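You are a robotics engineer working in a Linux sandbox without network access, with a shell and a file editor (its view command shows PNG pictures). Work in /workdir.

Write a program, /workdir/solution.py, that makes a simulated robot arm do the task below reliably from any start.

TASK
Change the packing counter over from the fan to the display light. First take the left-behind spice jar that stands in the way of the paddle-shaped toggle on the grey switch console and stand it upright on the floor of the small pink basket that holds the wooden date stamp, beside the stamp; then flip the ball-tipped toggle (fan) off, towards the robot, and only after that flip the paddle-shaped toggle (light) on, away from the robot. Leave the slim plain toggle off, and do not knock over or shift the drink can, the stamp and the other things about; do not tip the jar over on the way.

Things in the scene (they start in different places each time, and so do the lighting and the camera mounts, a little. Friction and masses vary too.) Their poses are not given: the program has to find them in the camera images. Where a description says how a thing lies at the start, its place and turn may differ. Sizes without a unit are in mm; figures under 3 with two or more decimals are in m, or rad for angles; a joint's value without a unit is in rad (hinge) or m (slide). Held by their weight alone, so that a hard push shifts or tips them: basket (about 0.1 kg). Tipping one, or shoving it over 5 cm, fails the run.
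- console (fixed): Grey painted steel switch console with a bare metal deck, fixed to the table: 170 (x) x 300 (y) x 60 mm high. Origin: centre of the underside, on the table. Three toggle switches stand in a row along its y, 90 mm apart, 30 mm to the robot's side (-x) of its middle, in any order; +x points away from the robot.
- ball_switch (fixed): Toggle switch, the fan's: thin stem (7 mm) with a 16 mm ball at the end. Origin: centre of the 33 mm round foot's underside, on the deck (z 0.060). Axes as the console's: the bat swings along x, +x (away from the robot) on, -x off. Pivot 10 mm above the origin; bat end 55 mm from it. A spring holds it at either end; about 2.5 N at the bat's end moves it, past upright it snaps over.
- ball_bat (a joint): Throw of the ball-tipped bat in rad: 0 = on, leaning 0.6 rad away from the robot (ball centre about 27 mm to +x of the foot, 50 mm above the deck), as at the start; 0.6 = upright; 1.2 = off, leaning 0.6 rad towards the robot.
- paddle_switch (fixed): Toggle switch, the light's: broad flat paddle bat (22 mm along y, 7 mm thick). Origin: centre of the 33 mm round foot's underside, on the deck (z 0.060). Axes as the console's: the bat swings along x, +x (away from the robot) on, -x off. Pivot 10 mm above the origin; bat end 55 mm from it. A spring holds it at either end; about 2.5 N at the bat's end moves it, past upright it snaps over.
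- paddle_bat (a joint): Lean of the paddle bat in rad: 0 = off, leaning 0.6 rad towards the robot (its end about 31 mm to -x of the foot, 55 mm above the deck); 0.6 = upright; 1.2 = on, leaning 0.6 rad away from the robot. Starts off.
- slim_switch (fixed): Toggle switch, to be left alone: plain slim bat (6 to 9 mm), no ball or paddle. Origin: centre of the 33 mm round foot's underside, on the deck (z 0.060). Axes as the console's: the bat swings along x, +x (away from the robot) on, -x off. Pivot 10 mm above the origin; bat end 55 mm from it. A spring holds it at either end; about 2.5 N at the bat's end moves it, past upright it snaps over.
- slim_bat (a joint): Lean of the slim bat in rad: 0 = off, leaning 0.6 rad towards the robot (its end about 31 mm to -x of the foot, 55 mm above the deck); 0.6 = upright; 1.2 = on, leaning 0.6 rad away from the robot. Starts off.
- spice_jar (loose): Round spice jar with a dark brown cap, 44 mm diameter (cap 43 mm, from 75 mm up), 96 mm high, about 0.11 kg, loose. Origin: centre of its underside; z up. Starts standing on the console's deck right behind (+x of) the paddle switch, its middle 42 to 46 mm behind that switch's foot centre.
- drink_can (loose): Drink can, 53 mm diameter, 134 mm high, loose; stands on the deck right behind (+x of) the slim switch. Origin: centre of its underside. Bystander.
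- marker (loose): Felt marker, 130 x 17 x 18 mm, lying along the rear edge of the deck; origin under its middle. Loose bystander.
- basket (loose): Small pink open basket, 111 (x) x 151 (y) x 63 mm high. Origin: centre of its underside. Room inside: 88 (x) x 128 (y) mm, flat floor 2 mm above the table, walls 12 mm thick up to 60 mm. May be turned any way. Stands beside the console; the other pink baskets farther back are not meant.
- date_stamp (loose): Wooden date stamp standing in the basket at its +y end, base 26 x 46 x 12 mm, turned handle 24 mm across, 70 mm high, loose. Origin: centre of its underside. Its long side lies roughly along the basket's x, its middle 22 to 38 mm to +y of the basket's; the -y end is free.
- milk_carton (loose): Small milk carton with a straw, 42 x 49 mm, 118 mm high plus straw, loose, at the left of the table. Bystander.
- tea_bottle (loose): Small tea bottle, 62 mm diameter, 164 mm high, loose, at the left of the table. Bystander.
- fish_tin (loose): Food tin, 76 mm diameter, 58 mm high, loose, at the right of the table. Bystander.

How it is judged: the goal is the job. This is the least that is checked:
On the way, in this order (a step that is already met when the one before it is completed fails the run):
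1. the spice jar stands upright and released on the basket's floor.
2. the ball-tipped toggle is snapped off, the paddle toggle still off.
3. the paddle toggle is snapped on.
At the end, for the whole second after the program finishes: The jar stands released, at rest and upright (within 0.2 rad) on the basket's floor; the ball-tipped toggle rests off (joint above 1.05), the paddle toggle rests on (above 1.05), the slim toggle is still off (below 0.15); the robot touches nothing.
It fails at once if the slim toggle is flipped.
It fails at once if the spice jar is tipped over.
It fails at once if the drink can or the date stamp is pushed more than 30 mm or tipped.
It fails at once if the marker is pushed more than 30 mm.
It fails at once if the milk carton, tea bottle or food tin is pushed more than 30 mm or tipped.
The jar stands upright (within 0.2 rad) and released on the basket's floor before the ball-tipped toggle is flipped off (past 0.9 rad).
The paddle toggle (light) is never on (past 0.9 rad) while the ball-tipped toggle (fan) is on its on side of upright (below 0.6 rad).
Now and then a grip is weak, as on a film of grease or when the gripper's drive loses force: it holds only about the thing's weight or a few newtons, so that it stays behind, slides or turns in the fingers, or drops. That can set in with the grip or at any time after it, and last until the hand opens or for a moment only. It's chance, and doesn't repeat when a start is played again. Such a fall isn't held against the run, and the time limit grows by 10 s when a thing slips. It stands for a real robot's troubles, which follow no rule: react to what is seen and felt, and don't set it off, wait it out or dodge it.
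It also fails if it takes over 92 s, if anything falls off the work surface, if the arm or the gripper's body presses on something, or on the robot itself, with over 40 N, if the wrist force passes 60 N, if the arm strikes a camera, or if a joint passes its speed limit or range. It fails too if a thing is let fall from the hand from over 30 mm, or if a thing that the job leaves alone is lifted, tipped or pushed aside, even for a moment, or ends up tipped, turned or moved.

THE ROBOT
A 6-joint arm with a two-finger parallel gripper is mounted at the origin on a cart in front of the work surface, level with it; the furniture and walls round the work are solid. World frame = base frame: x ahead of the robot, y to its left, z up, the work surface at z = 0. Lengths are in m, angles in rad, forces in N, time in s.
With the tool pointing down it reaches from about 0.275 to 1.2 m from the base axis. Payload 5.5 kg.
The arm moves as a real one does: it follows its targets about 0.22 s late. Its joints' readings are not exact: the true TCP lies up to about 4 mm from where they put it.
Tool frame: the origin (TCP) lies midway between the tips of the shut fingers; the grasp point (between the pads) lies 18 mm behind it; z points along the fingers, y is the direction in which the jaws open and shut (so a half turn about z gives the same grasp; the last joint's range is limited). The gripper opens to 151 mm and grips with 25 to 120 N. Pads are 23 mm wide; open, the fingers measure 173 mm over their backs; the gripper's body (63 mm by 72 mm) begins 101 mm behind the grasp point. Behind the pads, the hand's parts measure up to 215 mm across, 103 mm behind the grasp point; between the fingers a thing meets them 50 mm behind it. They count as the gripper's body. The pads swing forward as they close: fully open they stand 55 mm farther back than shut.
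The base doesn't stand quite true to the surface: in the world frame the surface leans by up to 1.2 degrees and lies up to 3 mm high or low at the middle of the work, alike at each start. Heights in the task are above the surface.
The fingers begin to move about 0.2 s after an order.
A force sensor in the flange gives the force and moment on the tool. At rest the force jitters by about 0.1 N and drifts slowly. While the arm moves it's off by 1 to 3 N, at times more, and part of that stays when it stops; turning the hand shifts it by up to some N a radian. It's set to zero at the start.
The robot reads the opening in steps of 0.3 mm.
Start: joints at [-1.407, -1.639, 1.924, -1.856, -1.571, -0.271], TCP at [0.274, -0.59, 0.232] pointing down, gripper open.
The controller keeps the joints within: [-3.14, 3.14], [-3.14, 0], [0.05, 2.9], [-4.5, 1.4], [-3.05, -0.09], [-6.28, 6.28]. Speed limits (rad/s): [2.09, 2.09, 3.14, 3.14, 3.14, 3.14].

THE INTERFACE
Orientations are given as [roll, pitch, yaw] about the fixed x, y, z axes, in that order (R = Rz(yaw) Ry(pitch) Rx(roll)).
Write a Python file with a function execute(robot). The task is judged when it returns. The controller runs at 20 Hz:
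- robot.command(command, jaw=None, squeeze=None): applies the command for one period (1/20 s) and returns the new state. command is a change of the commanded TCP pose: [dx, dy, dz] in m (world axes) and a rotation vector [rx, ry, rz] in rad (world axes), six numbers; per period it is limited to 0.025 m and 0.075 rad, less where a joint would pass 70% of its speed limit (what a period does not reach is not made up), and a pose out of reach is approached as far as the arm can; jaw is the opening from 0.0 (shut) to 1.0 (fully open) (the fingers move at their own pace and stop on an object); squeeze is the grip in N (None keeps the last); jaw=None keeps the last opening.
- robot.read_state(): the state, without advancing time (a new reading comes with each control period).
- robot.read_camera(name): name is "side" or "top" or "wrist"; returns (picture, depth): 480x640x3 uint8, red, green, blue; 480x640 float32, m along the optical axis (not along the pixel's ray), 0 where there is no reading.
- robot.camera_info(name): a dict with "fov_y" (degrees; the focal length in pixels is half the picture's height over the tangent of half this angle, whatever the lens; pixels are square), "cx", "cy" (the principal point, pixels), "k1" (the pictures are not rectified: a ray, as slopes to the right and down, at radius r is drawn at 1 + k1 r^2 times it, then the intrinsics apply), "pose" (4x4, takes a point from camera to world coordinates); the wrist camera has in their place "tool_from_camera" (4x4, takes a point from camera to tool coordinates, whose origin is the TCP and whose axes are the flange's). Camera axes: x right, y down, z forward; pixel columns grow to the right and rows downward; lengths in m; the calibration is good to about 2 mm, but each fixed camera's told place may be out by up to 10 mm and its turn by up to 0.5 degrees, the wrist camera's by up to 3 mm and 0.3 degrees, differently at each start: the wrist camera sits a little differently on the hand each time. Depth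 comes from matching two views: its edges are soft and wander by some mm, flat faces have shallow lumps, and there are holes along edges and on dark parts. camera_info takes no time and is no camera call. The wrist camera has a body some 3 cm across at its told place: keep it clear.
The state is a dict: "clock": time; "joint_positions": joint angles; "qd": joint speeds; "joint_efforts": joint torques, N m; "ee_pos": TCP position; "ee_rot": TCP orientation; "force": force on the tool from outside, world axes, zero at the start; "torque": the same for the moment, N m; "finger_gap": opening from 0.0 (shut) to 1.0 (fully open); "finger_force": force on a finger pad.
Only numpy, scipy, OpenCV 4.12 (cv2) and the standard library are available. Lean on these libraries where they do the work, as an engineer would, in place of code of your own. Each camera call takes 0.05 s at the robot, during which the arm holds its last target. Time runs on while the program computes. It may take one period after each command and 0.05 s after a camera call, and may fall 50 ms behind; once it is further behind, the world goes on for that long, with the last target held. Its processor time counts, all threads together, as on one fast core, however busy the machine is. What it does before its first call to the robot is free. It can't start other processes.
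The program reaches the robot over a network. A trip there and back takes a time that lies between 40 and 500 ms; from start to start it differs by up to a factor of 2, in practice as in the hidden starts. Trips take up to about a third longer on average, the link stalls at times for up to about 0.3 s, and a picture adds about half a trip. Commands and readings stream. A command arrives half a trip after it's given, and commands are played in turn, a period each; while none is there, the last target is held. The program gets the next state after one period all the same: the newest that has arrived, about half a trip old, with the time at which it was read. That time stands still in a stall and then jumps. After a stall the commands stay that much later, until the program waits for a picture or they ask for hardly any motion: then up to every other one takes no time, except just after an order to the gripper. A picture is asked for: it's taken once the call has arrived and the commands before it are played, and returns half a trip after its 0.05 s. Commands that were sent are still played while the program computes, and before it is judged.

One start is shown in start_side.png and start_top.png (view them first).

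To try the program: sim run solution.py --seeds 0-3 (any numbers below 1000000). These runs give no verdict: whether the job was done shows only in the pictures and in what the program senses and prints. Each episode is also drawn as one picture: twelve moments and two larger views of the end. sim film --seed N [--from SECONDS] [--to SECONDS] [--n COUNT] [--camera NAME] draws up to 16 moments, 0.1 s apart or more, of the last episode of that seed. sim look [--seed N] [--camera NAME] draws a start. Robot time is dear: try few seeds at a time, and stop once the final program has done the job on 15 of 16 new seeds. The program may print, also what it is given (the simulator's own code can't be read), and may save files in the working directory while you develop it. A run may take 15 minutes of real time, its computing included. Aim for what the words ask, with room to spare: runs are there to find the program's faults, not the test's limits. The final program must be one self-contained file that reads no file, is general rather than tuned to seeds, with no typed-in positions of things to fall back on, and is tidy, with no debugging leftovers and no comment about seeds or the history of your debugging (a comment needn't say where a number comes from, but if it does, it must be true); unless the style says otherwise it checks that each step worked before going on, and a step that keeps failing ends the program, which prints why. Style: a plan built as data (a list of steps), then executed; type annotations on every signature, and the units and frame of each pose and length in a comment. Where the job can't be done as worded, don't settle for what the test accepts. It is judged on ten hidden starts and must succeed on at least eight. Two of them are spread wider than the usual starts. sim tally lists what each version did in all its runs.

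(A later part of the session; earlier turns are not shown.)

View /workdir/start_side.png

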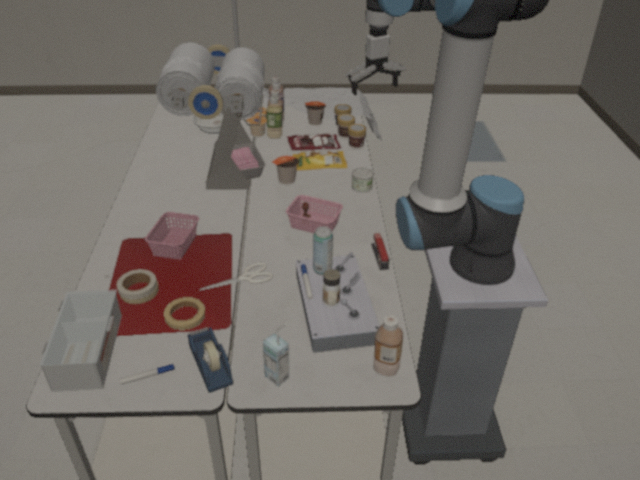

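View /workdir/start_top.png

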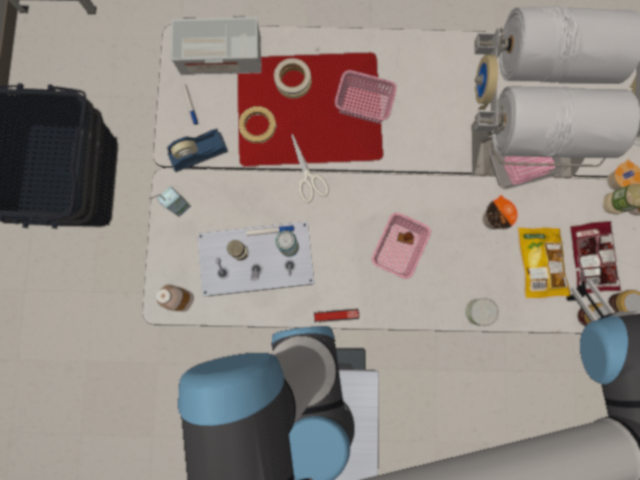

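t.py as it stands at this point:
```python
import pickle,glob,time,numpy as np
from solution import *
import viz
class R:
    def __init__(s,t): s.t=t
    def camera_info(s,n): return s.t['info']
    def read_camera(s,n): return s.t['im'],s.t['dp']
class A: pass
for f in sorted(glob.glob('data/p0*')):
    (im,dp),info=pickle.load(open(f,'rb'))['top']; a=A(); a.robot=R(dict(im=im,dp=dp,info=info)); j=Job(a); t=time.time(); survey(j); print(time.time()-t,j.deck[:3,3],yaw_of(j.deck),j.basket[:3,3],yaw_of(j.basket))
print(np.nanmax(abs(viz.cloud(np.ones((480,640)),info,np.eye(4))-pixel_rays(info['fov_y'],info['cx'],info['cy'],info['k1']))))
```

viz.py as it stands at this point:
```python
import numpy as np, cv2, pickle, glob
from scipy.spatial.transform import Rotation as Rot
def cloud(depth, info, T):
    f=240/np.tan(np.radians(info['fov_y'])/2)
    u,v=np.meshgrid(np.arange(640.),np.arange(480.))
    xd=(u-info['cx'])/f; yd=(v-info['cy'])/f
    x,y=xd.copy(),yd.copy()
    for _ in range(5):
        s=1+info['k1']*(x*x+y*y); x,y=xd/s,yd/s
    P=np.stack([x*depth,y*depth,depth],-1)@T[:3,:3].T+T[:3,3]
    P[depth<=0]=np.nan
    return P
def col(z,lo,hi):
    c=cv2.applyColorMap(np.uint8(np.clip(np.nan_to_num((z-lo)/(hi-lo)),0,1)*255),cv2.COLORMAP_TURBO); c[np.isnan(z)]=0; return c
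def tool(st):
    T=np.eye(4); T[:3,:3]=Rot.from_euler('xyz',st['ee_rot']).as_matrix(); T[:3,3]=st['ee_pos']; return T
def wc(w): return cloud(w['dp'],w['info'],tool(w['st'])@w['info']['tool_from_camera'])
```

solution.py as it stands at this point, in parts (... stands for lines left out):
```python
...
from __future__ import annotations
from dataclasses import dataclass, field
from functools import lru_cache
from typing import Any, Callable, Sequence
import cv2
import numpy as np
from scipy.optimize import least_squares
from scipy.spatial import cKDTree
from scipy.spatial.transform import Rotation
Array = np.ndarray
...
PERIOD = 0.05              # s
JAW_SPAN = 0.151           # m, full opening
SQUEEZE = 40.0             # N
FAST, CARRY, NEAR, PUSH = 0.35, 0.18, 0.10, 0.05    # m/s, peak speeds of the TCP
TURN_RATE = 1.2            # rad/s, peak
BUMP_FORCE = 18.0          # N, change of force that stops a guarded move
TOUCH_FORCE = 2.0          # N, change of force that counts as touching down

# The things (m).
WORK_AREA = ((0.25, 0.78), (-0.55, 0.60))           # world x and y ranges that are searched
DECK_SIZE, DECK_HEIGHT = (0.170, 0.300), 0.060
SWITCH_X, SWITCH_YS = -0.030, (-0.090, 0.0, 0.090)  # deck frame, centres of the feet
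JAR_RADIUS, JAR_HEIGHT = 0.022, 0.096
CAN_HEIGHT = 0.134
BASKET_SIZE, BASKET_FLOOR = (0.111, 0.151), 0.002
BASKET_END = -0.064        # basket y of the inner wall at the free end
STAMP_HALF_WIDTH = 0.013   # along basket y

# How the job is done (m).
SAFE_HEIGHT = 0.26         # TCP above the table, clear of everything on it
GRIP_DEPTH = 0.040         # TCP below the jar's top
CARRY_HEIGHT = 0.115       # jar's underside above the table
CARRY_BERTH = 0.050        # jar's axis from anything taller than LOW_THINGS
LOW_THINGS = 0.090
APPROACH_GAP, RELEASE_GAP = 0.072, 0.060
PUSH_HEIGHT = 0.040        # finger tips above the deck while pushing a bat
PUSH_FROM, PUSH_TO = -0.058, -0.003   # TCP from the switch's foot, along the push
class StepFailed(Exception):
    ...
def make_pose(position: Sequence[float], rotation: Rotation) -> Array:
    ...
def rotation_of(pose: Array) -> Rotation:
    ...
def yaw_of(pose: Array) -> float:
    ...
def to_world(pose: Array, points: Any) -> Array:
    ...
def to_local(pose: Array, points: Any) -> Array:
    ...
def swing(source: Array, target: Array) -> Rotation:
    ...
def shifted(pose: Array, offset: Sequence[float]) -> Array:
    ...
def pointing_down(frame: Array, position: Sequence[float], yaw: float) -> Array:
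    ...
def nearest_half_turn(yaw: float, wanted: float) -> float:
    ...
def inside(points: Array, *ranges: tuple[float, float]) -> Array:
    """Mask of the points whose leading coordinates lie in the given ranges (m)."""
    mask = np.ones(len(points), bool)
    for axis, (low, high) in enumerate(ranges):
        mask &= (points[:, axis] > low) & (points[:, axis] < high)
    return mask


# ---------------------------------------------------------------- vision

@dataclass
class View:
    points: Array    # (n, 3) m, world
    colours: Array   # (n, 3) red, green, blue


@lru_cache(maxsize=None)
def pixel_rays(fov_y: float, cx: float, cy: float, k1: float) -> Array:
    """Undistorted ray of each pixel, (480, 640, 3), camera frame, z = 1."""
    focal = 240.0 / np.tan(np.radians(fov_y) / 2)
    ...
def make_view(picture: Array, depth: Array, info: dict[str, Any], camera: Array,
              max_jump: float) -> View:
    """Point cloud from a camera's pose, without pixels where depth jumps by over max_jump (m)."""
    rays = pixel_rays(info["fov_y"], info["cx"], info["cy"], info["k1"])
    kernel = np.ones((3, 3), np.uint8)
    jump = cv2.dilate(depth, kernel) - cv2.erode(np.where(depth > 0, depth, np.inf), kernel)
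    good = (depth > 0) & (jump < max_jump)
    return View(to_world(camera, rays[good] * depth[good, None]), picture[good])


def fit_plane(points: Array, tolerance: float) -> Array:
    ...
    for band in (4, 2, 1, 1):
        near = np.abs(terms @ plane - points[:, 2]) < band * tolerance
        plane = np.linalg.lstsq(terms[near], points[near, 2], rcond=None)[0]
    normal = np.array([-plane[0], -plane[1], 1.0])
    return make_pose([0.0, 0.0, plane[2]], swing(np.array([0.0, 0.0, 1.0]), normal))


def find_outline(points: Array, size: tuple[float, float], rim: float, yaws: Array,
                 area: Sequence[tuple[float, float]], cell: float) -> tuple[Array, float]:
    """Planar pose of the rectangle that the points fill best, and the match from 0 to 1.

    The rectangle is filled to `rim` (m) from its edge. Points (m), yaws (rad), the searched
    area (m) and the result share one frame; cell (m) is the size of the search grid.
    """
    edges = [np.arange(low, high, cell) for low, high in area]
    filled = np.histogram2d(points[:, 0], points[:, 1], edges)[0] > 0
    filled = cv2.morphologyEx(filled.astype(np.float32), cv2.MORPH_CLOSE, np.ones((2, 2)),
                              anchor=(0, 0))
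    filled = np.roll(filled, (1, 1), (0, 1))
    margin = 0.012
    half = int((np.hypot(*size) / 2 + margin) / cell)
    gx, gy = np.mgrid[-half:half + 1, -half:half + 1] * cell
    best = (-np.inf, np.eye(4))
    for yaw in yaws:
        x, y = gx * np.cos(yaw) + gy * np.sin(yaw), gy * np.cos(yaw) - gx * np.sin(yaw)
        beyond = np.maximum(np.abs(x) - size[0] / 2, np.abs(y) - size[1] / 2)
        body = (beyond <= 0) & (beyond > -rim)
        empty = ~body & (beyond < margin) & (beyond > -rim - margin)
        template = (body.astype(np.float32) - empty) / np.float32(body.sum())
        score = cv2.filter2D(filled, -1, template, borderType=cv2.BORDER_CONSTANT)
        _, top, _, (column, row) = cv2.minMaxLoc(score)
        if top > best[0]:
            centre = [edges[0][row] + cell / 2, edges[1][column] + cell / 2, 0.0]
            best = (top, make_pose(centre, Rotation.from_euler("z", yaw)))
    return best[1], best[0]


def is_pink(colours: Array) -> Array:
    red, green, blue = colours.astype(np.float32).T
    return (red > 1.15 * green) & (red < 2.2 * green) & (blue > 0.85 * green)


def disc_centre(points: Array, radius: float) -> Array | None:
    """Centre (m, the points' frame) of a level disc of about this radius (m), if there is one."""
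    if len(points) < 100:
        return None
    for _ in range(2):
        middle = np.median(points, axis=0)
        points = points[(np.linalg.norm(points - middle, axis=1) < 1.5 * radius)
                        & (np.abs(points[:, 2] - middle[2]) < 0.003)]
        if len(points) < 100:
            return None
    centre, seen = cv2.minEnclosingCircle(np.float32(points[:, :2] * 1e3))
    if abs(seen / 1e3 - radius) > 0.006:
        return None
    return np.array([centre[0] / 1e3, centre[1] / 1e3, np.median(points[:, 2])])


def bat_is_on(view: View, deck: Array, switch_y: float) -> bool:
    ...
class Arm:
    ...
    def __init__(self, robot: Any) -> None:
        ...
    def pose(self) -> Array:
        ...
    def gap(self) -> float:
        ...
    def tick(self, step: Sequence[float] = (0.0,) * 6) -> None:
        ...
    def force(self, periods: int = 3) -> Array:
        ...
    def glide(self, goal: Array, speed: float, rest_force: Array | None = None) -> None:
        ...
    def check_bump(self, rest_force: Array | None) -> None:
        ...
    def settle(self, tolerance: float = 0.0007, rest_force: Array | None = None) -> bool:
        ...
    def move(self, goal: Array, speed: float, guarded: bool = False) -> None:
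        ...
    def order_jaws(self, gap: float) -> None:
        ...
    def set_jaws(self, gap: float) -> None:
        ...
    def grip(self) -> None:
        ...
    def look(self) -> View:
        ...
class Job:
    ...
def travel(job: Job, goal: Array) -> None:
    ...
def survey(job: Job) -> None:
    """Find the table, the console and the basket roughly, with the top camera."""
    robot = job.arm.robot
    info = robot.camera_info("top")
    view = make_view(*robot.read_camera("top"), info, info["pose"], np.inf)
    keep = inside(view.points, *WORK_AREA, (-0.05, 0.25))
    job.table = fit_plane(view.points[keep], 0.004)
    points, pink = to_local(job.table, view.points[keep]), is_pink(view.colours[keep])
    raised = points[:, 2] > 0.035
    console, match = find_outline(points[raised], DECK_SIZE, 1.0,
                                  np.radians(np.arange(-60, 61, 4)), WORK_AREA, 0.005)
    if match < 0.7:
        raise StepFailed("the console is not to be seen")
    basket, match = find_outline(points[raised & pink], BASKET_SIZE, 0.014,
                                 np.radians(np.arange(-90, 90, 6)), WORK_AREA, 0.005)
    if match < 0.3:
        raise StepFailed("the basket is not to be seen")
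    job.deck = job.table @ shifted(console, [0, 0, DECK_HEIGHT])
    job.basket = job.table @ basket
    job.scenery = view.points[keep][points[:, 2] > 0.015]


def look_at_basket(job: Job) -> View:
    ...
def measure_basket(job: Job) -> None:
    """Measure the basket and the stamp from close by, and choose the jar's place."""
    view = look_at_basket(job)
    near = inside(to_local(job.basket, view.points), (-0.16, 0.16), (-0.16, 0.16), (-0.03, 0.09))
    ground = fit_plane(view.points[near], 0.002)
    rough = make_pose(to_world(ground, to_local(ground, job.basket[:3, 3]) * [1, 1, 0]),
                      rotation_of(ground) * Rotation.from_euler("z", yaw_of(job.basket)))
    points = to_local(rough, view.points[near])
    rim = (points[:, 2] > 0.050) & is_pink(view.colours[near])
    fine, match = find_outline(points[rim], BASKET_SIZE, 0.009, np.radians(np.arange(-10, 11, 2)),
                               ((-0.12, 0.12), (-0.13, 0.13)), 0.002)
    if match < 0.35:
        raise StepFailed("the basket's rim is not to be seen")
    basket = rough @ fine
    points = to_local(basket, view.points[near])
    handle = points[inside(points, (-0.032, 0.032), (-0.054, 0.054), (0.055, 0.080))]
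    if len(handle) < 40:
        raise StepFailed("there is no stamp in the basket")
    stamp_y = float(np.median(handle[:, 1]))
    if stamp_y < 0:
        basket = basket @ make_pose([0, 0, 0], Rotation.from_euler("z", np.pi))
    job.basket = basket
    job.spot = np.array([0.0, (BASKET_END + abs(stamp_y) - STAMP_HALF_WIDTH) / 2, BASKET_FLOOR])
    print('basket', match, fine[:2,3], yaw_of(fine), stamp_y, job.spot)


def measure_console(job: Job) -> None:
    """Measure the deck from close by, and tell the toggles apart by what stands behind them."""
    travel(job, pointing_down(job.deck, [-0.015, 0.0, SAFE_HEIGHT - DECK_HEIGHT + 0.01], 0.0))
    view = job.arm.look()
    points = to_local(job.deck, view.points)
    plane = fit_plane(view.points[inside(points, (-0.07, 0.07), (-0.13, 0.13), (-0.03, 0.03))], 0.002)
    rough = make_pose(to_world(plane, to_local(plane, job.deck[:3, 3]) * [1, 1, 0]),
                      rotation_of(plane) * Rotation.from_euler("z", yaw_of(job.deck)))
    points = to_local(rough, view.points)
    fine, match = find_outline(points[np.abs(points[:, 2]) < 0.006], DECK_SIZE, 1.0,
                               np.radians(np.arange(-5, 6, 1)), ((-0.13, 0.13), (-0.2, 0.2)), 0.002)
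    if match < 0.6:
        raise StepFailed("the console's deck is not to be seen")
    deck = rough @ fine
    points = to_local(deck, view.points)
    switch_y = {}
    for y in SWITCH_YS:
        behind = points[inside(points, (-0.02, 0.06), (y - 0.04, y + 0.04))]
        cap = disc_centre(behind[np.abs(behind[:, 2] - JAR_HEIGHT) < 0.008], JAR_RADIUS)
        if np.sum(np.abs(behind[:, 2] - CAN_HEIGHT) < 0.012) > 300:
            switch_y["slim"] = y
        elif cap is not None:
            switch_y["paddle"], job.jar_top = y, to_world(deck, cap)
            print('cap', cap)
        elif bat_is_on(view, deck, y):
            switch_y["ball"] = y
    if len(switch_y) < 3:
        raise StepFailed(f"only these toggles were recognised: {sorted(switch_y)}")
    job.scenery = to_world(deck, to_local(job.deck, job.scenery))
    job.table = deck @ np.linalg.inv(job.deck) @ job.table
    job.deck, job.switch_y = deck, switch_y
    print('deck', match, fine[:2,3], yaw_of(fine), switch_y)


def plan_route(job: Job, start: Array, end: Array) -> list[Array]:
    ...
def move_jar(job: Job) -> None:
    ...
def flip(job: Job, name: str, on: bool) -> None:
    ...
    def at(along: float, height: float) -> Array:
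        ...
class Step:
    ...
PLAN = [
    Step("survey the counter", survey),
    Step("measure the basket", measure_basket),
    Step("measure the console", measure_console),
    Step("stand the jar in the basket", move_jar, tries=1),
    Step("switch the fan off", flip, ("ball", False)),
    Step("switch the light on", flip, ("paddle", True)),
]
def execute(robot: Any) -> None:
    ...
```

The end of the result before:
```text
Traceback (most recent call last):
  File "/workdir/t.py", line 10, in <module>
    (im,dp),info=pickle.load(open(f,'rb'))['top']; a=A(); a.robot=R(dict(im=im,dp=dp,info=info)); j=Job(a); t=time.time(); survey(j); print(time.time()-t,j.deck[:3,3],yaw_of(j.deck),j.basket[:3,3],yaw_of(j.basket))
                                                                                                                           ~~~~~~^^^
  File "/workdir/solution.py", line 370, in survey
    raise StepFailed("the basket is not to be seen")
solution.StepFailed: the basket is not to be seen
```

```bash
cd /workdir; cat > t2.py <<'E'
import pickle,glob,time,numpy as np
from solution import *
o=[]
for f in sorted(glob.glob('data/p0*')):
    (im,dp),info=pickle.load(open(f,'rb'))['top']
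    view=make_view(im,dp,info,info['pose'],np.inf); keep = inside(view.points, *WORK_AREA, (-0.05, 0.25))
    T=fit_plane(view.points[keep],0.004); p=to_local(T,view.points[keep]); pk=is_pink(view.colours[keep])
    img=np.zeros((270,580,3),np.uint8); u=np.int32((p[:,1]+.55)*500); v=np.int32((p[:,0]-.25)*500)
    img[v,u]=np.c_[pk*255,(p[:,2]>0.035)*255,(p[:,2]>0.02)*255]; o.append(img)
    for h in (.02,.035):
      print(find_outline(p[pk&(p[:,2]>h)], BASKET_SIZE, 0.014,np.radians(np.arange(-90, 90, 6)), WORK_AREA, 0.005)[1])
    print(find_outline(p[pk], BASKET_SIZE, 1,np.radians(np.arange(-90, 90, 6)), WORK_AREA, 0.005)[1])
cv2.imwrite('m.png',cv2.resize(np.vstack(o),None,fx=2,fy=2))
E
python3 t2.py
```

View /workdir/m.png

```text
0.3295454680919647
0.29545456171035767
0.7660208940505981
0.3192307651042938
0.24230769276618958
0.80923992395401
0.37022900581359863
0.3893129825592041
0.7555886507034302
```

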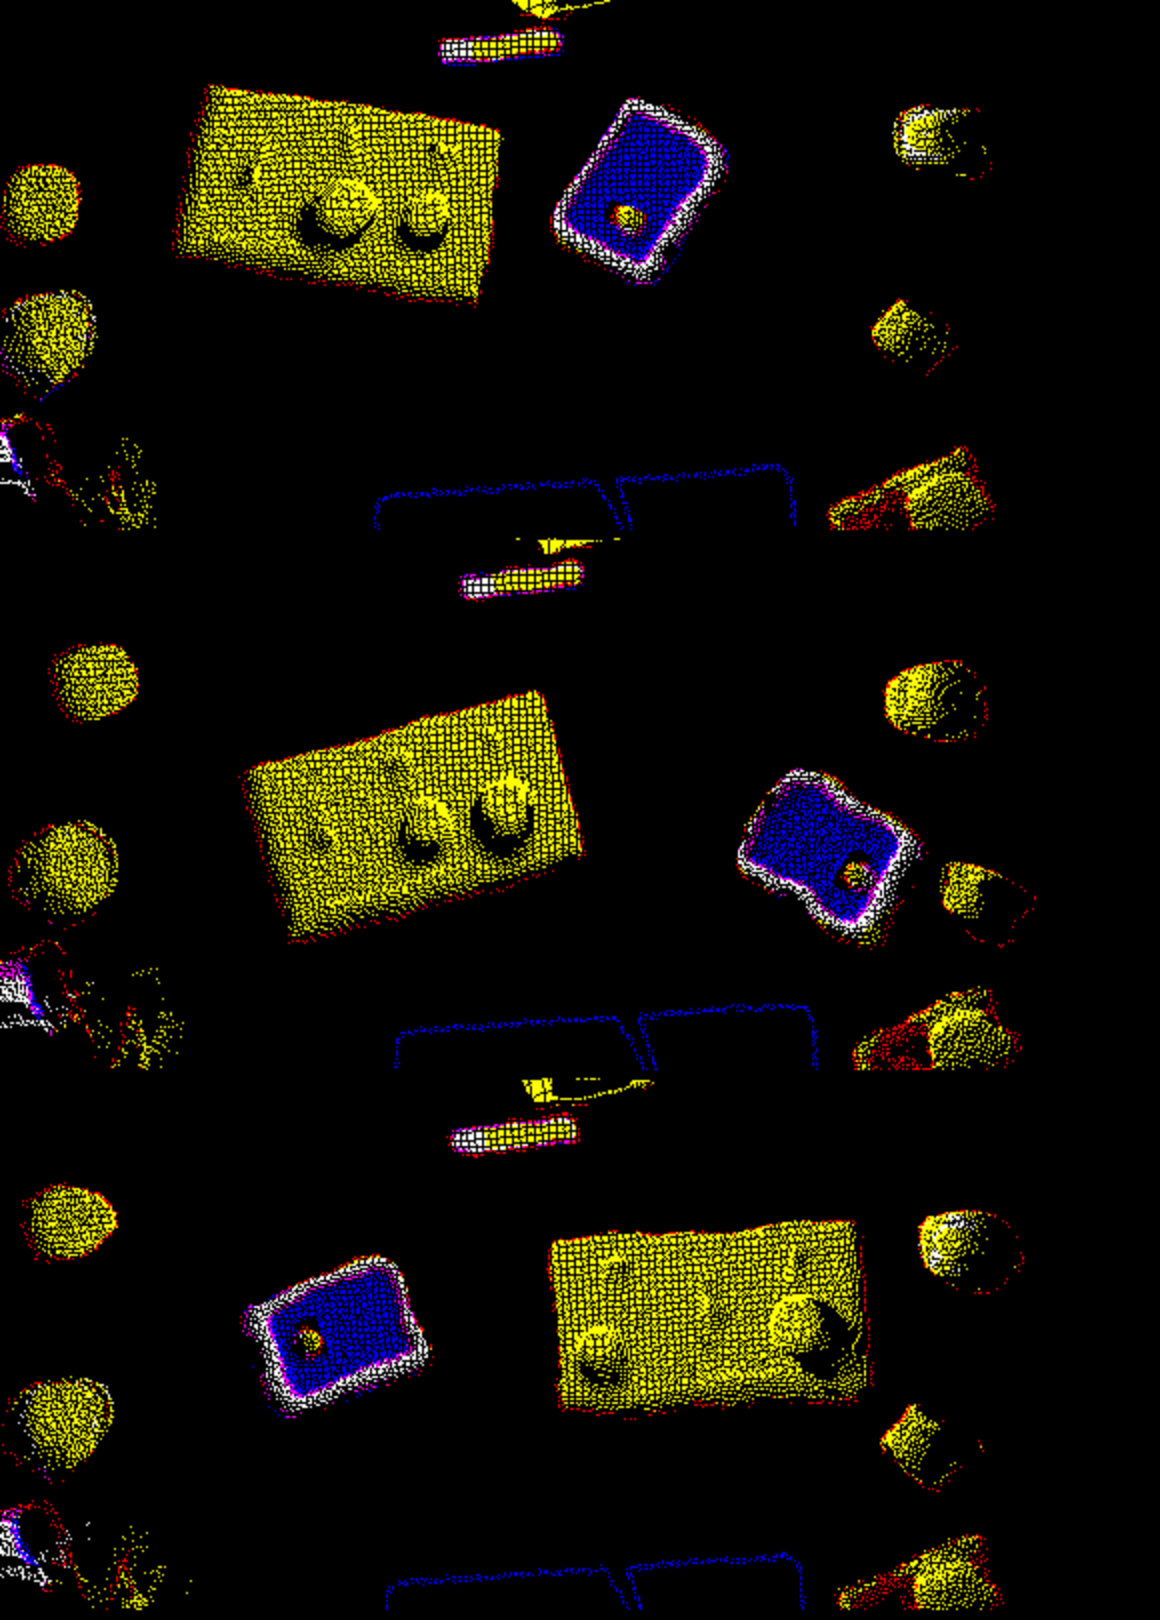

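```bash
cd /workdir; python3 - <<'E'
s=open('solution.py').read()
def rep(a,b):
    global s
    assert s.count(a)==1,(a,s.count(a)); s=s.replace(a,b)
rep('''    points: Array    # (n, 3) m, world
    colours: Array   # (n, 3) red, green, blue
''','''    points: Array    # (n, 3) m, world: the depth readings
    picture: Array   # (480, 640, 3) red, green, blue
    rays: Array      # (480, 640, 3) direction of each pixel, camera frame
    camera: Array    # pose of the camera, world
''')
rep('''depth[good, None]), picture[good])''','''depth[good, None]), picture, rays, camera)''')
rep('''size: tuple[float, float], rim: float, yaws''','''size: tuple[float, float], yaws''')
rep('''    The rectangle is filled to `rim` (m) from its edge. Points (m), yaws (rad), the searched
    area (m) and the result share one frame; cell (m) is the size of the search grid.''','''    Points (m), yaws (rad), the searched area (m) and the result share one frame; cell (m) is
    the size of the search grid.''')
rep('''    filled = np.histogram2d(points[:, 0], points[:, 1], edges)[0] > 0
    filled = cv2.morphologyEx(filled.astype(np.float32), cv2.MORPH_CLOSE, np.ones((2, 2)),
                              anchor=(0, 0))
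    filled = np.roll(filled, (1, 1), (0, 1))
''','''    filled = np.float32(np.histogram2d(points[:, 0], points[:, 1], edges)[0] > 0)
    filled = cv2.morphologyEx(filled, cv2.MORPH_CLOSE, np.ones((5, 5)))
''')
rep('''        body = (beyond <= 0) & (beyond > -rim)
        empty = ~body & (beyond < margin) & (beyond > -rim - margin)
        template = (body.astype(np.float32) - empty) / np.float32(body.sum())
''','''        template = np.clip(-2 * beyond / cell, -1, 1) * np.clip((margin - beyond) / cell, 0, 1)
        template = np.float32(template / template[template > 0].sum())
''')
a=s.index('def is_pink'); b=s.index('def disc_centre')
s=s[:a]+'''def pink_silhouette(view: View, table: Array) -> Array:
    """The pink pixels, cast on the height of the basket's rim (m, in a frame on the table)."""
    camera = np.linalg.inv(table) @ view.camera
    colours = cv2.blur(view.picture, (3, 3)).astype(np.float32)
    white = np.median(colours[::8, ::8].reshape(-1, 3) + 1, axis=0)
    red, green, blue = np.moveaxis(colours / white, 2, 0)
    pink = (red > 1.13 * green) & (red < 2.2 * green) & (blue > 0.95 * green) & (green > 0.3)
    rays = view.rays[pink] @ camera[:3, :3].T
    return camera[:3, 3] + rays * (BASKET_HEIGHT - camera[2, 3]) / rays[:, 2:]


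'''+s[b:]
rep('BASKET_SIZE, BASKET_FLOOR = (0.111, 0.151), 0.002','BASKET_SIZE, BASKET_HEIGHT, BASKET_FLOOR = (0.111, 0.151), 0.061, 0.002')
rep('''    points, pink = to_local(job.table, view.points[keep]), is_pink(view.colours[keep])
    raised = points[:, 2] > 0.035
    console, match = find_outline(points[raised], DECK_SIZE, 1.0,''','''    points = to_local(job.table, view.points[keep])
    console, match = find_outline(points[points[:, 2] > 0.035], DECK_SIZE,''')
rep('points[raised & pink], BASKET_SIZE, 0.014,','pink_silhouette(view, job.table), BASKET_SIZE,')
rep('if match < 0.3:','if match < 0.5:')
rep('''    points = to_local(rough, view.points[near])
    rim = (points[:, 2] > 0.050) & is_pink(view.colours[near])
    fine, match = find_outline(points[rim], BASKET_SIZE, 0.009, np.radians(np.arange(-10, 11, 2)),
''','''    fine, match = find_outline(pink_silhouette(view, rough), BASKET_SIZE,
                               np.radians(np.arange(-10, 11, 2)),
''')
rep('match < 0.35','match < 0.5')
rep('DECK_SIZE, 1.0,','DECK_SIZE,')
open('solution.py','w').write(s)
E
python3 t.py; cat > go.sh <<'E'
cat solution.py wrap.txt > dev.py; sim run dev.py --seeds $1
E
sh go.sh 1-2
```

```text
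0.8342700004577637 [ 0.44316986 -0.20732349  0.06389875] -0.13965200967907374 [0.44246868 0.08749175 0.00300142] 1.047233523653293
0.6447000503540039 [ 0.52314338 -0.13299812  0.04760792] 0.2793022466010336 [ 0.55747748  0.27251743 -0.00921025] -0.5235848900637043
0.6628334522247314 [0.48796151 0.15722869 0.06889579] 1.8332001305762878e-05 [ 0.49748068 -0.20748864  0.00712481] 0.31418009308879835
2.980163882337905e-08
seed 1: ran (47.78 s, 0.88 s of it while the program computed)
  peaks (forces smoothed over 0.04 s; joint_speed as a share of its limit): {'wrist_N': 27.92, 'joint_speed': 0.49}
  printed:
    survey the counter: done at 0.0 s
    basket 0.8268774747848511 [ 0.013 -0.003] -0.03490658503988659 0.035785939825645 [ 0.         -0.02060703  0.002     ]
    measure the basket: done at 5.1 s
    cap [0.01456881 0.00644706 0.09585198]
    deck 0.732517659664154 [ 0.005 -0.009] -0.017453292519943295 {'ball': -0.09, 'paddle': 0.0, 'slim': 0.09}
    measure the console: done at 7.9 s
    cap [ 0.53472739 -0.12228697  0.15585198] [ 0.53774365 -0.12457349  0.15561478]
    route 0.049999999999999996 [ 0.53774365 -0.12457349  0.15561478] [ 0.65 -0.13] [ 0.54245572  0.25368739 -0.00078406]
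    0 [ 0.1259461  -0.38083838 -0.346911  ] 23.825
    1 [-0.30978149 -0.40966301 -0.45198556] 24.475
    2 [ 0.09521777 -0.46421592 -0.41956185] 25.125
    3 [ 0.23506392 -0.29720913 -0.61254124] 25.775
    4 [-1.27979263 -0.81515174  5.87301344] 28.525
    5 [-3.34059386 -0.71290864 17.95825916] 31.275
    stand the jar in the basket: done at 33.7 s
    switch the fan off: try 1 of 2 failed: the hand bumped into something
    switch the fan off: try 2 of 2 failed: the hand bumped into something
    Stopped: could not switch the fan off.
    log 40597
seed 2: ran (41.49 s, 0.97 s of it while the program computed)
  peaks (forces smoothed over 0.04 s; joint_speed as a share of its limit): {'wrist_N': 23.44, 'joint_speed': 0.34}
  printed:
    survey the counter: done at 0.0 s
    basket 0.7931855320930481 [-0.003 -0.005] 0.06981317007977318 -0.029133922941808894 [ 0.         -0.02393304  0.002     ]
    measure the basket: done at 4.0 s
    cap [ 0.02740347 -0.10997177  0.09610343]
    deck 0.728902280330658 [-0.009 -0.001] 0.06981317007977318 {'paddle': -0.09, 'ball': 0.0, 'slim': 0.09}
    measure the console: done at 6.7 s
    cap [0.51490347 0.04752823 0.15610343] [0.51488806 0.04775793 0.15616031]
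    route 0.05 [0.51488806 0.04775793 0.15616031] [ 0.49363844 -0.0709823 ] [ 0.47238881 -0.18972253  0.00192873]
    0 [ 0.37567447 -0.33342474 -0.32160386] 20.6667
    1 [ 0.13342261  0.21613536 -0.00735566] 21.325
    2 [ 0.52987476 -0.61680507  0.16851832] 21.975
    3 [ 0.20744808 -1.26889982 -0.22245347] 22.625
    4 [-1.42149784  0.5728098   9.97374786] 25.3667
    stand the jar in the basket: done at 27.7 s
    switch the fan off: try 1 of 2 failed: the hand bumped into something
    switch the fan off: try 2 of 2 failed: the hand bumped into something
    Stopped: could not switch the fan off.
    log 58524
seed 1 drawn, picture: /workdir/pics/film_7_1.png
seed 2 drawn, picture: /workdir/pics/film_7_2.png
2 run
```

```bash
cd /workdir; cat > show.py <<'E'
import sys
from viz import *
d=pickle.load(open(f'data/r_{sys.argv[1]}.pkl','rb'))
if len(sys.argv)>2:
    for st,j in d['log']:
        if float(sys.argv[2])<st['clock']<float(sys.argv[3]): print(round(st['clock'],2),(st['ee_pos']*1e3).round(1),st['force'].round(1),st['torque'].round(2),round(st['finger_gap']*151,1),round(st['finger_force'],1),j)
else:
    I=[cv2.putText(p['im'][...,::-1].copy(),'%d %.1f'%(i,p['st']['clock']),(5,25),0,0.8,(0,255,255),2) for i,p in enumerate(d['pics'])]
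    while len(I)%3: I.append(I[0]*0)
    m=np.vstack([np.hstack(I[i:i+3]) for i in range(0,len(I),3)]); cv2.imwrite('m.png',cv2.resize(m,None,fx=.8,fy=.8,interpolation=cv2.INTER_AREA))
E
python3 show.py 58524; python3 show.py 58524 22.5 42 | awk 'NR%3==0'
```

View /workdir/m.png

View /workdir/pics/film_7_2.png

```text
22.62 [ 487.7 -191.1   56. ] [-0.  -1.5 -1.4] [ 0.02 -0.03  0.02] 41.6 41.0 None
22.77 [ 487.7 -191.1   55.9] [-0.  -1.8 -1. ] [-0.   -0.03  0.03] 41.6 41.0 None
22.93 [ 487.7 -191.1   55.8] [-0.1 -1.2 -1.2] [-0.   -0.03  0.02] 41.6 41.0 None
23.07 [ 487.9 -191.3   55.5] [-1.  -0.1  5.4] [0.26 0.35 0.  ] 41.6 41.5 None
23.23 [ 488.1 -191.4   55.5] [-1.3  0.3  7.9] [ 0.37  0.46 -0.  ] 41.6 41.7 None
23.38 [ 488.2 -191.5   55.5] [-1.4  0.4  8.5] [0.39 0.5  0.  ] 41.6 41.8 None
23.52 [ 488.2 -191.5   55.5] [-1.8  0.1  8.6] [0.39 0.52 0.02] 41.6 41.8 None
23.68 [ 488.2 -191.5   55.5] [-1.6  0.7  8.8] [0.4  0.52 0.  ] 41.6 41.8 None
23.82 [ 488.2 -191.5   55.5] [-1.9  0.4  8.4] [0.4  0.53 0.  ] 41.6 41.8 None
23.98 [ 488.2 -191.5   55.5] [-1.8  0.3  8.7] [0.4  0.53 0.  ] 41.6 41.8 None
24.12 [ 488.2 -191.5   55.5] [-1.3  0.4  9. ] [ 0.38  0.54 -0.  ] 41.6 41.8 None
24.24 [ 488.2 -191.5   55.5] [-1.7  0.6  8.7] [0.41 0.52 0.01] 41.6 41.8 None
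24.43 [ 488.2 -191.5   55.5] [-1.8  0.5  9. ] [0.39 0.53 0.02] 41.6 41.8 None
24.57 [ 488.2 -191.5   55.5] [-1.5  0.3  8.9] [ 0.42  0.55 -0.01] 41.6 41.8 None
24.73 [ 488.2 -191.5   55.5] [-1.7  0.6  8.9] [ 0.38  0.56 -0.  ] 41.6 41.8 None
24.88 [ 488.2 -191.5   55.5] [-1.5  0.3  9. ] [0.4  0.54 0.  ] 41.6 41.8 None
25.02 [ 488.2 -191.5   55.5] [-1.7  0.4  8.6] [0.39 0.53 0.  ] 41.6 41.8 None
25.18 [ 488.2 -191.5   55.5] [-1.9  0.4  8.4] [0.4  0.54 0.  ] 41.6 41.8 None
25.32 [ 488.2 -191.5   55.5] [-1.5  0.5  8.7] [ 0.41  0.52 -0.02] 41.6 41.8 None
25.47 [ 488.2 -191.5   55.5] [-2.   0.5  8.9] [0.41 0.51 0.01] 41.6 41.8 None
25.62 [ 488.2 -191.5   55.5] [-1.8  0.4  8.6] [0.4  0.53 0.01] 41.6 41.8 None
25.77 [ 488.2 -191.5   55.5] [-0.9 -0.9  0.5] [-0.    0.06  0.02] 43.1 2.0 None
25.93 [ 487.8 -191.2   55. ] [ 0.4 -0.6  1.1] [-0.01 -0.    0.01] 60.0 0.0 None
26.07 [ 487.8 -191.2   55. ] [ 0.2 -0.8  0.6] [-0.   -0.04  0.01] 60.0 0.0 None
26.23 [ 487.8 -191.2   55.2] [-0.2 -0.6  0.6] [-0.02 -0.02  0.  ] 60.0 0.0 None
26.37 [ 487.7 -191.1   57.7] [-0.4 -0.5 -1.7] [-0.   -0.05  0.01] 60.0 0.0 None
26.52 [ 487.9 -191.1   69.4] [-0.1 -0.9 -1.5] [-0.01 -0.04  0.02] 60.0 0.0 None
26.67 [ 488.4 -191.4   88.8] [ 1.  -0.3 -0.2] [-0.   -0.05  0.  ] 60.0 0.0 None
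26.82 [ 489.1 -191.7  113.9] [-0.4 -0.8  1.1] [-0.   -0.04 -0.  ] 60.0 0.0 None
26.98 [ 489.4 -191.8  132.4] [-1.2 -1.2 -0.5] [-0.02 -0.04  0.01] 60.0 0.0 None
27.12 [ 489.3 -191.7  140.9] [-0.6 -0.2 -0.7] [-0.02 -0.05  0.02] 60.0 0.0 None
27.27 [ 489.2 -191.6  143.9] [-0.2 -0.4 -0.5] [-0.01 -0.03  0.  ] 60.0 0.0 None
27.75 [ 489.1 -191.5  145. ] [-0.  -0.6 -0.3] [-0.   -0.04  0.02] 60.0 0.0 0.0
27.9 [ 489.1 -191.5  145. ] [-0.1 -0.9 -0.5] [-0.02 -0.03  0.03] 60.0 0.0 None
28.05 [ 489.1 -191.5  145.1] [-0.5 -0.7 -1. ] [-0.01 -0.05  0.01] 60.0 0.0 None
28.2 [ 489.  -191.4  147.8] [-0.1 -0.8 -1.1] [-0.02 -0.03  0.02] 41.6 0.0 None
28.35 [ 489.  -191.4  163.1] [-0.  -1.  -0.5] [-0.   -0.03  0.01] 17.5 0.0 None
28.5 [ 489.6 -191.9  194.9] [ 1.  -0.1 -0.9] [ 0.01 -0.04  0.01] 0.0 0.0 None
28.65 [ 489.9 -192.2  225.7] [ 1.  -1.   0.1] [ 0.   -0.03  0.02] -0.0 0.0 None
28.8 [ 489.6 -191.9  245. ] [ 0.8 -0.7  1. ] [-0.01 -0.03 -0.  ] 0.0 0.0 None
28.95 [ 489.4 -191.4  253.6] [-0.3 -1.  -0. ] [-0.07 -0.03 -0.  ] 0.0 0.0 None
29.1 [ 489.6 -185.6  256.1] [ 0.9 -3.3  0.1] [-0.27 -0.    0.03] 0.0 0.0 None
29.24 [ 491.  -164.9  256.9] [-0.3 -3.9  2.2] [-0.28 -0.02  0.01] 0.0 0.0 None
29.4 [ 494.  -122.8  257.2] [ 0.5 -2.2  0.6] [-0.12 -0.04  0.02] 0.0 0.0 None
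29.55 [497.2 -74.1 257.5] [ 2.  -0.4  0.4] [-0.05 -0.03  0.01] 0.0 0.0 None
29.7 [500.3 -22.9 257.6] [-0.7  0.1  0.4] [-0.01 -0.03  0.  ] 0.0 0.0 None
29.85 [503.1  29.1 257.8] [-0.4 -1.4 -1.4] [ 0.   -0.03  0.03] 0.0 0.0 None
30.0 [505.8  80.2 258. ] [-0.5 -2.4 -0.1] [ 0.13 -0.04  0.04] -0.0 0.0 None
30.15 [507.5 122.4 258.1] [-1.   0.2  0.2] [ 0.27 -0.06  0.01] -0.0 0.0 None
30.3 [508.  146.  258.1] [ 0.   0.4 -0.4] [ 0.24 -0.04  0.01] 0.0 0.0 None
30.45 [508.1 154.5 257.2] [-0.5 -1.4  0.3] [ 0.08 -0.03  0.04] 0.0 0.0 None
30.6 [508.4 157.  248.2] [-0.  -0.4  1. ] [ 0.02 -0.01  0.02] 0.0 0.0 None
30.75 [509.  157.6 222.4] [-0.3 -0.9  2.1] [ 0.   -0.01  0.02] 0.0 0.0 None
30.9 [508.9 157.8 187.5] [-0.5 -1.7 -0.2] [-0.02 -0.02  0.04] -0.0 0.0 None
31.05 [508.2 157.9 162.5] [ 0.9 -1.  -1.3] [-0.01 -0.01 -0.  ] 0.0 0.0 None
31.2 [508.  157.9 152.2] [ 0.4 -1.2 -0.4] [-0.02 -0.02  0.02] -0.0 0.0 None
31.35 [508.  157.9 149.2] [-0.  -1.3 -0.1] [ 0.   -0.03  0.02] -0.0 0.0 None
31.5 [508.  157.9 148.4] [-0.1 -0.7  0.2] [-0.01 -0.04  0.01] 0.0 0.0 0.0
31.65 [508.1 157.9 148.2] [ 0.3 -0.5  0.1] [-0.02 -0.02 -0.  ] 0.0 0.0 None
31.79 [508.1 157.9 148.1] [-0.1 -0.5  0.2] [-0.   -0.03  0.  ] 0.0 0.0 None
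31.95 [508.1 157.9 147.4] [-0.9 -0.6  0.3] [-0.02 -0.03  0.01] 0.0 0.0 None
32.09 [508.1 157.9 143.7] [-0.6 -1.6  0.6] [ 0.01 -0.05  0.03] 0.0 0.0 None
32.25 [508.  157.9 134.2] [-0.4 -0.6  0.3] [-0.   -0.04  0.01] -0.0 0.0 None
32.4 [507.8 158.  122. ] [-0.9 -0.9 -0.1] [-0.   -0.02  0.03] -0.0 0.0 None
32.48 [507.7 158.  115.8] [-0.6 -0.9  0.5] [-0.   -0.02  0.01] -0.0 0.0 None
32.7 [507.3 158.1 102.5] [-0.9 -0.5 -0.1] [ 0.   -0.02  0.01] 0.0 0.0 None
32.85 [507.3 158.1  99.4] [-0.5 -0.1  0.3] [-0.01 -0.04  0.01] -0.0 0.0 None
32.99 [507.3 158.1  98.5] [-0.5 -0.9  0.6] [-0.02 -0.03  0.01] -0.0 0.0 None
33.15 [507.3 158.1  98.2] [-0.6 -1.   0.7] [-0.01 -0.03  0.01] -0.0 0.0 None
33.3 [507.3 158.1  98.1] [-0.3 -0.9  0.7] [-0.01 -0.03 -0.  ] 0.0 0.0 None
33.45 [506.7 158.   98.1] [-0.1 -1.1  0.2] [ 0.01 -0.06  0.  ] -0.0 0.0 None
33.6 [503.9 157.8  98.2] [ 0.2 -0.5  0.8] [-0.   -0.04  0.01] 0.0 0.0 None
33.75 [498.6 157.5  98.2] [ 0.6 -1.  -0.4] [-0.01 -0.05 -0.  ] 0.0 0.0 None
33.9 [493.5 157.   99.3] [10.2  0.4  8.2] [ 0.59 -4.05 -0.  ] -0.0 5.3 None
34.05 [488.4 156.5 101. ] [10.   0.5  9.5] [ 0.29 -3.34 -0.02] -0.0 4.3 None
34.2 [478.8 156.   99.2] [ 2.6 -0.7  2.3] [ 0.02 -0.85  0.01] -0.0 1.2 None
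34.35 [474.1 155.7  98.9] [ 0.  -0.6  0.9] [-0.03 -0.18  0.01] -0.0 0.4 None
34.47 [477.3 156.   99. ] [-0.3 -1.  -1.2] [-0.   -0.09  0.01] -0.0 0.2 None
34.65 [487.3 156.5  99.8] [ 0.6 -0.8 -1.3] [ 0.04 -0.56  0.  ] -0.0 0.6 None
34.8 [490.7 156.8 100. ] [ 0.9 -1.4 -1.7] [ 0.04 -0.64  0.02] -0.0 0.7 None
34.95 [491.5 156.8 103.1] [ 1.2 -0.2 -3.2] [ 0.02 -0.68 -0.02] -0.0 0.8 None
35.1 [491.8 156.8 119.2] [-0.3 -1.1 -2.7] [ 0.01 -0.02  0.01] -0.0 0.0 None
35.24 [492.6 156.8 150.4] [ 0.8 -1.7 -1.8] [ 0.   -0.03  0.02] -0.0 0.0 None
35.4 [493.4 156.8 194.5] [-1.4  1.3  1.5] [ 0.01 -0.03  0.01] 0.0 0.0 None
35.54 [493.5 156.8 228.7] [-0.6  0.4  0.5] [-0.01 -0.06  0.01] 0.0 0.0 None
35.7 [492.9 156.8 249.4] [-1.3 -1.1  0.3] [-0.    0.02  0.  ] 0.0 0.0 None
35.85 [495.1 157.  255.8] [-0.7 -1.2  0. ] [-0.02  0.07  0.01] 0.0 0.0 None
36.0 [502.3 157.5 257.6] [-0.1 -0.1  0.9] [-0.   -0.09 -0.  ] -0.0 0.0 None
36.15 [506.4 157.8 256.7] [-1.2  0.   0.4] [-0.01 -0.09  0.01] 0.0 0.0 None
36.3 [508.  157.8 246.2] [-0.8 -0.8  1.2] [ 0.01 -0.03  0.02] 0.0 0.0 None
36.45 [508.9 157.9 218.6] [-0.3 -2.5  0.1] [-0.02 -0.04  0.01] 0.0 0.0 None
36.6 [508.8 157.9 183.9] [ 0.3 -0.9 -1.1] [-0.01 -0.04  0.03] -0.0 0.0 None
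36.75 [508.1 157.9 160.7] [-1.  -1.3 -0.7] [-0.02 -0.04  0.01] 0.0 0.0 None
36.9 [508.  157.9 151.7] [-0.5 -0.9 -0.6] [ 0.   -0.04  0.01] -0.0 0.0 None
37.05 [508.  157.9 149.1] [-0.1 -0.2  0.7] [-0.01 -0.03  0.01] 0.0 0.0 None
37.2 [508.  157.9 148.4] [-0.2 -0.6  0.2] [-0.02 -0.03  0.  ] 0.0 0.0 None
37.35 [508.1 157.9 148.2] [-0.2  0.1  0.7] [ 0.   -0.01  0.  ] 0.0 0.0 None
37.5 [508.1 157.9 148. ] [ 0.1 -0.5  0.6] [-0.01 -0.04  0.01] 0.0 0.0 None
37.65 [508.1 157.9 146.6] [ 0.3 -0.8  1.1] [-0.   -0.03  0.02] 0.0 0.0 None
37.8 [508.1 157.9 140.8] [-0.1 -0.8  1.8] [-0.01 -0.01  0.03] 0.0 0.0 None
37.95 [508.  157.9 130.3] [-1.2 -0.8  1.9] [ 0.01 -0.03  0.01] 0.0 0.0 None
38.1 [507.7 158.  117.8] [-0.8 -1.6 -0.3] [ 0.   -0.03  0.02] 0.0 0.0 None
38.25 [507.5 158.  107.1] [-1.4 -1.2  1.4] [ 0.01 -0.03  0.01] -0.0 0.0 None
38.4 [507.3 158.1 101. ] [-0.3 -1.2  0.2] [-0.   -0.02 -0.  ] 0.0 0.0 None
38.55 [507.3 158.1  98.9] [-0.3 -0.5  0.2] [-0.01 -0.04  0.02] 0.0 0.0 None
38.7 [507.3 158.1  98.3] [-0.7 -0.4  0.5] [-0.02 -0.02 -0.02] -0.0 0.0 None
38.85 [507.3 158.1  98.2] [-0.3 -0.3  0.3] [-0.01 -0.02  0.  ] 0.0 0.0 None
39.0 [507.2 158.1  98.1] [-0.3 -0.1  0.5] [-0.01 -0.04 -0.01] 0.0 0.0 None
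39.15 [505.8 157.9  98.1] [ 0.2 -0.2 -0.1] [-0.01 -0.07 -0.01] 0.0 0.0 None
39.3 [501.8 157.7  98.2] [-0.1 -1.3 -0.9] [ 0.02 -0.05  0.03] 0.0 0.0 None
39.45 [495.8 157.3  98.3] [ 2.9 -0.4 -0.9] [ 0.09 -1.02  0.01] -0.0 1.4 None
39.6 [491.6 156.8 100.2] [14.3  1.8 15.1] [ 0.99 -5.65 -0.03] 0.0 7.6 None
39.75 [483.7 156.2  99.9] [ 4.5 -0.3  4. ] [ 0.06 -1.61  0.03] -0.0 2.2 None
39.9 [475.7 155.8  99. ] [ 0.8 -0.6  1. ] [-0.01 -0.46  0.01] -0.0 0.7 None
```

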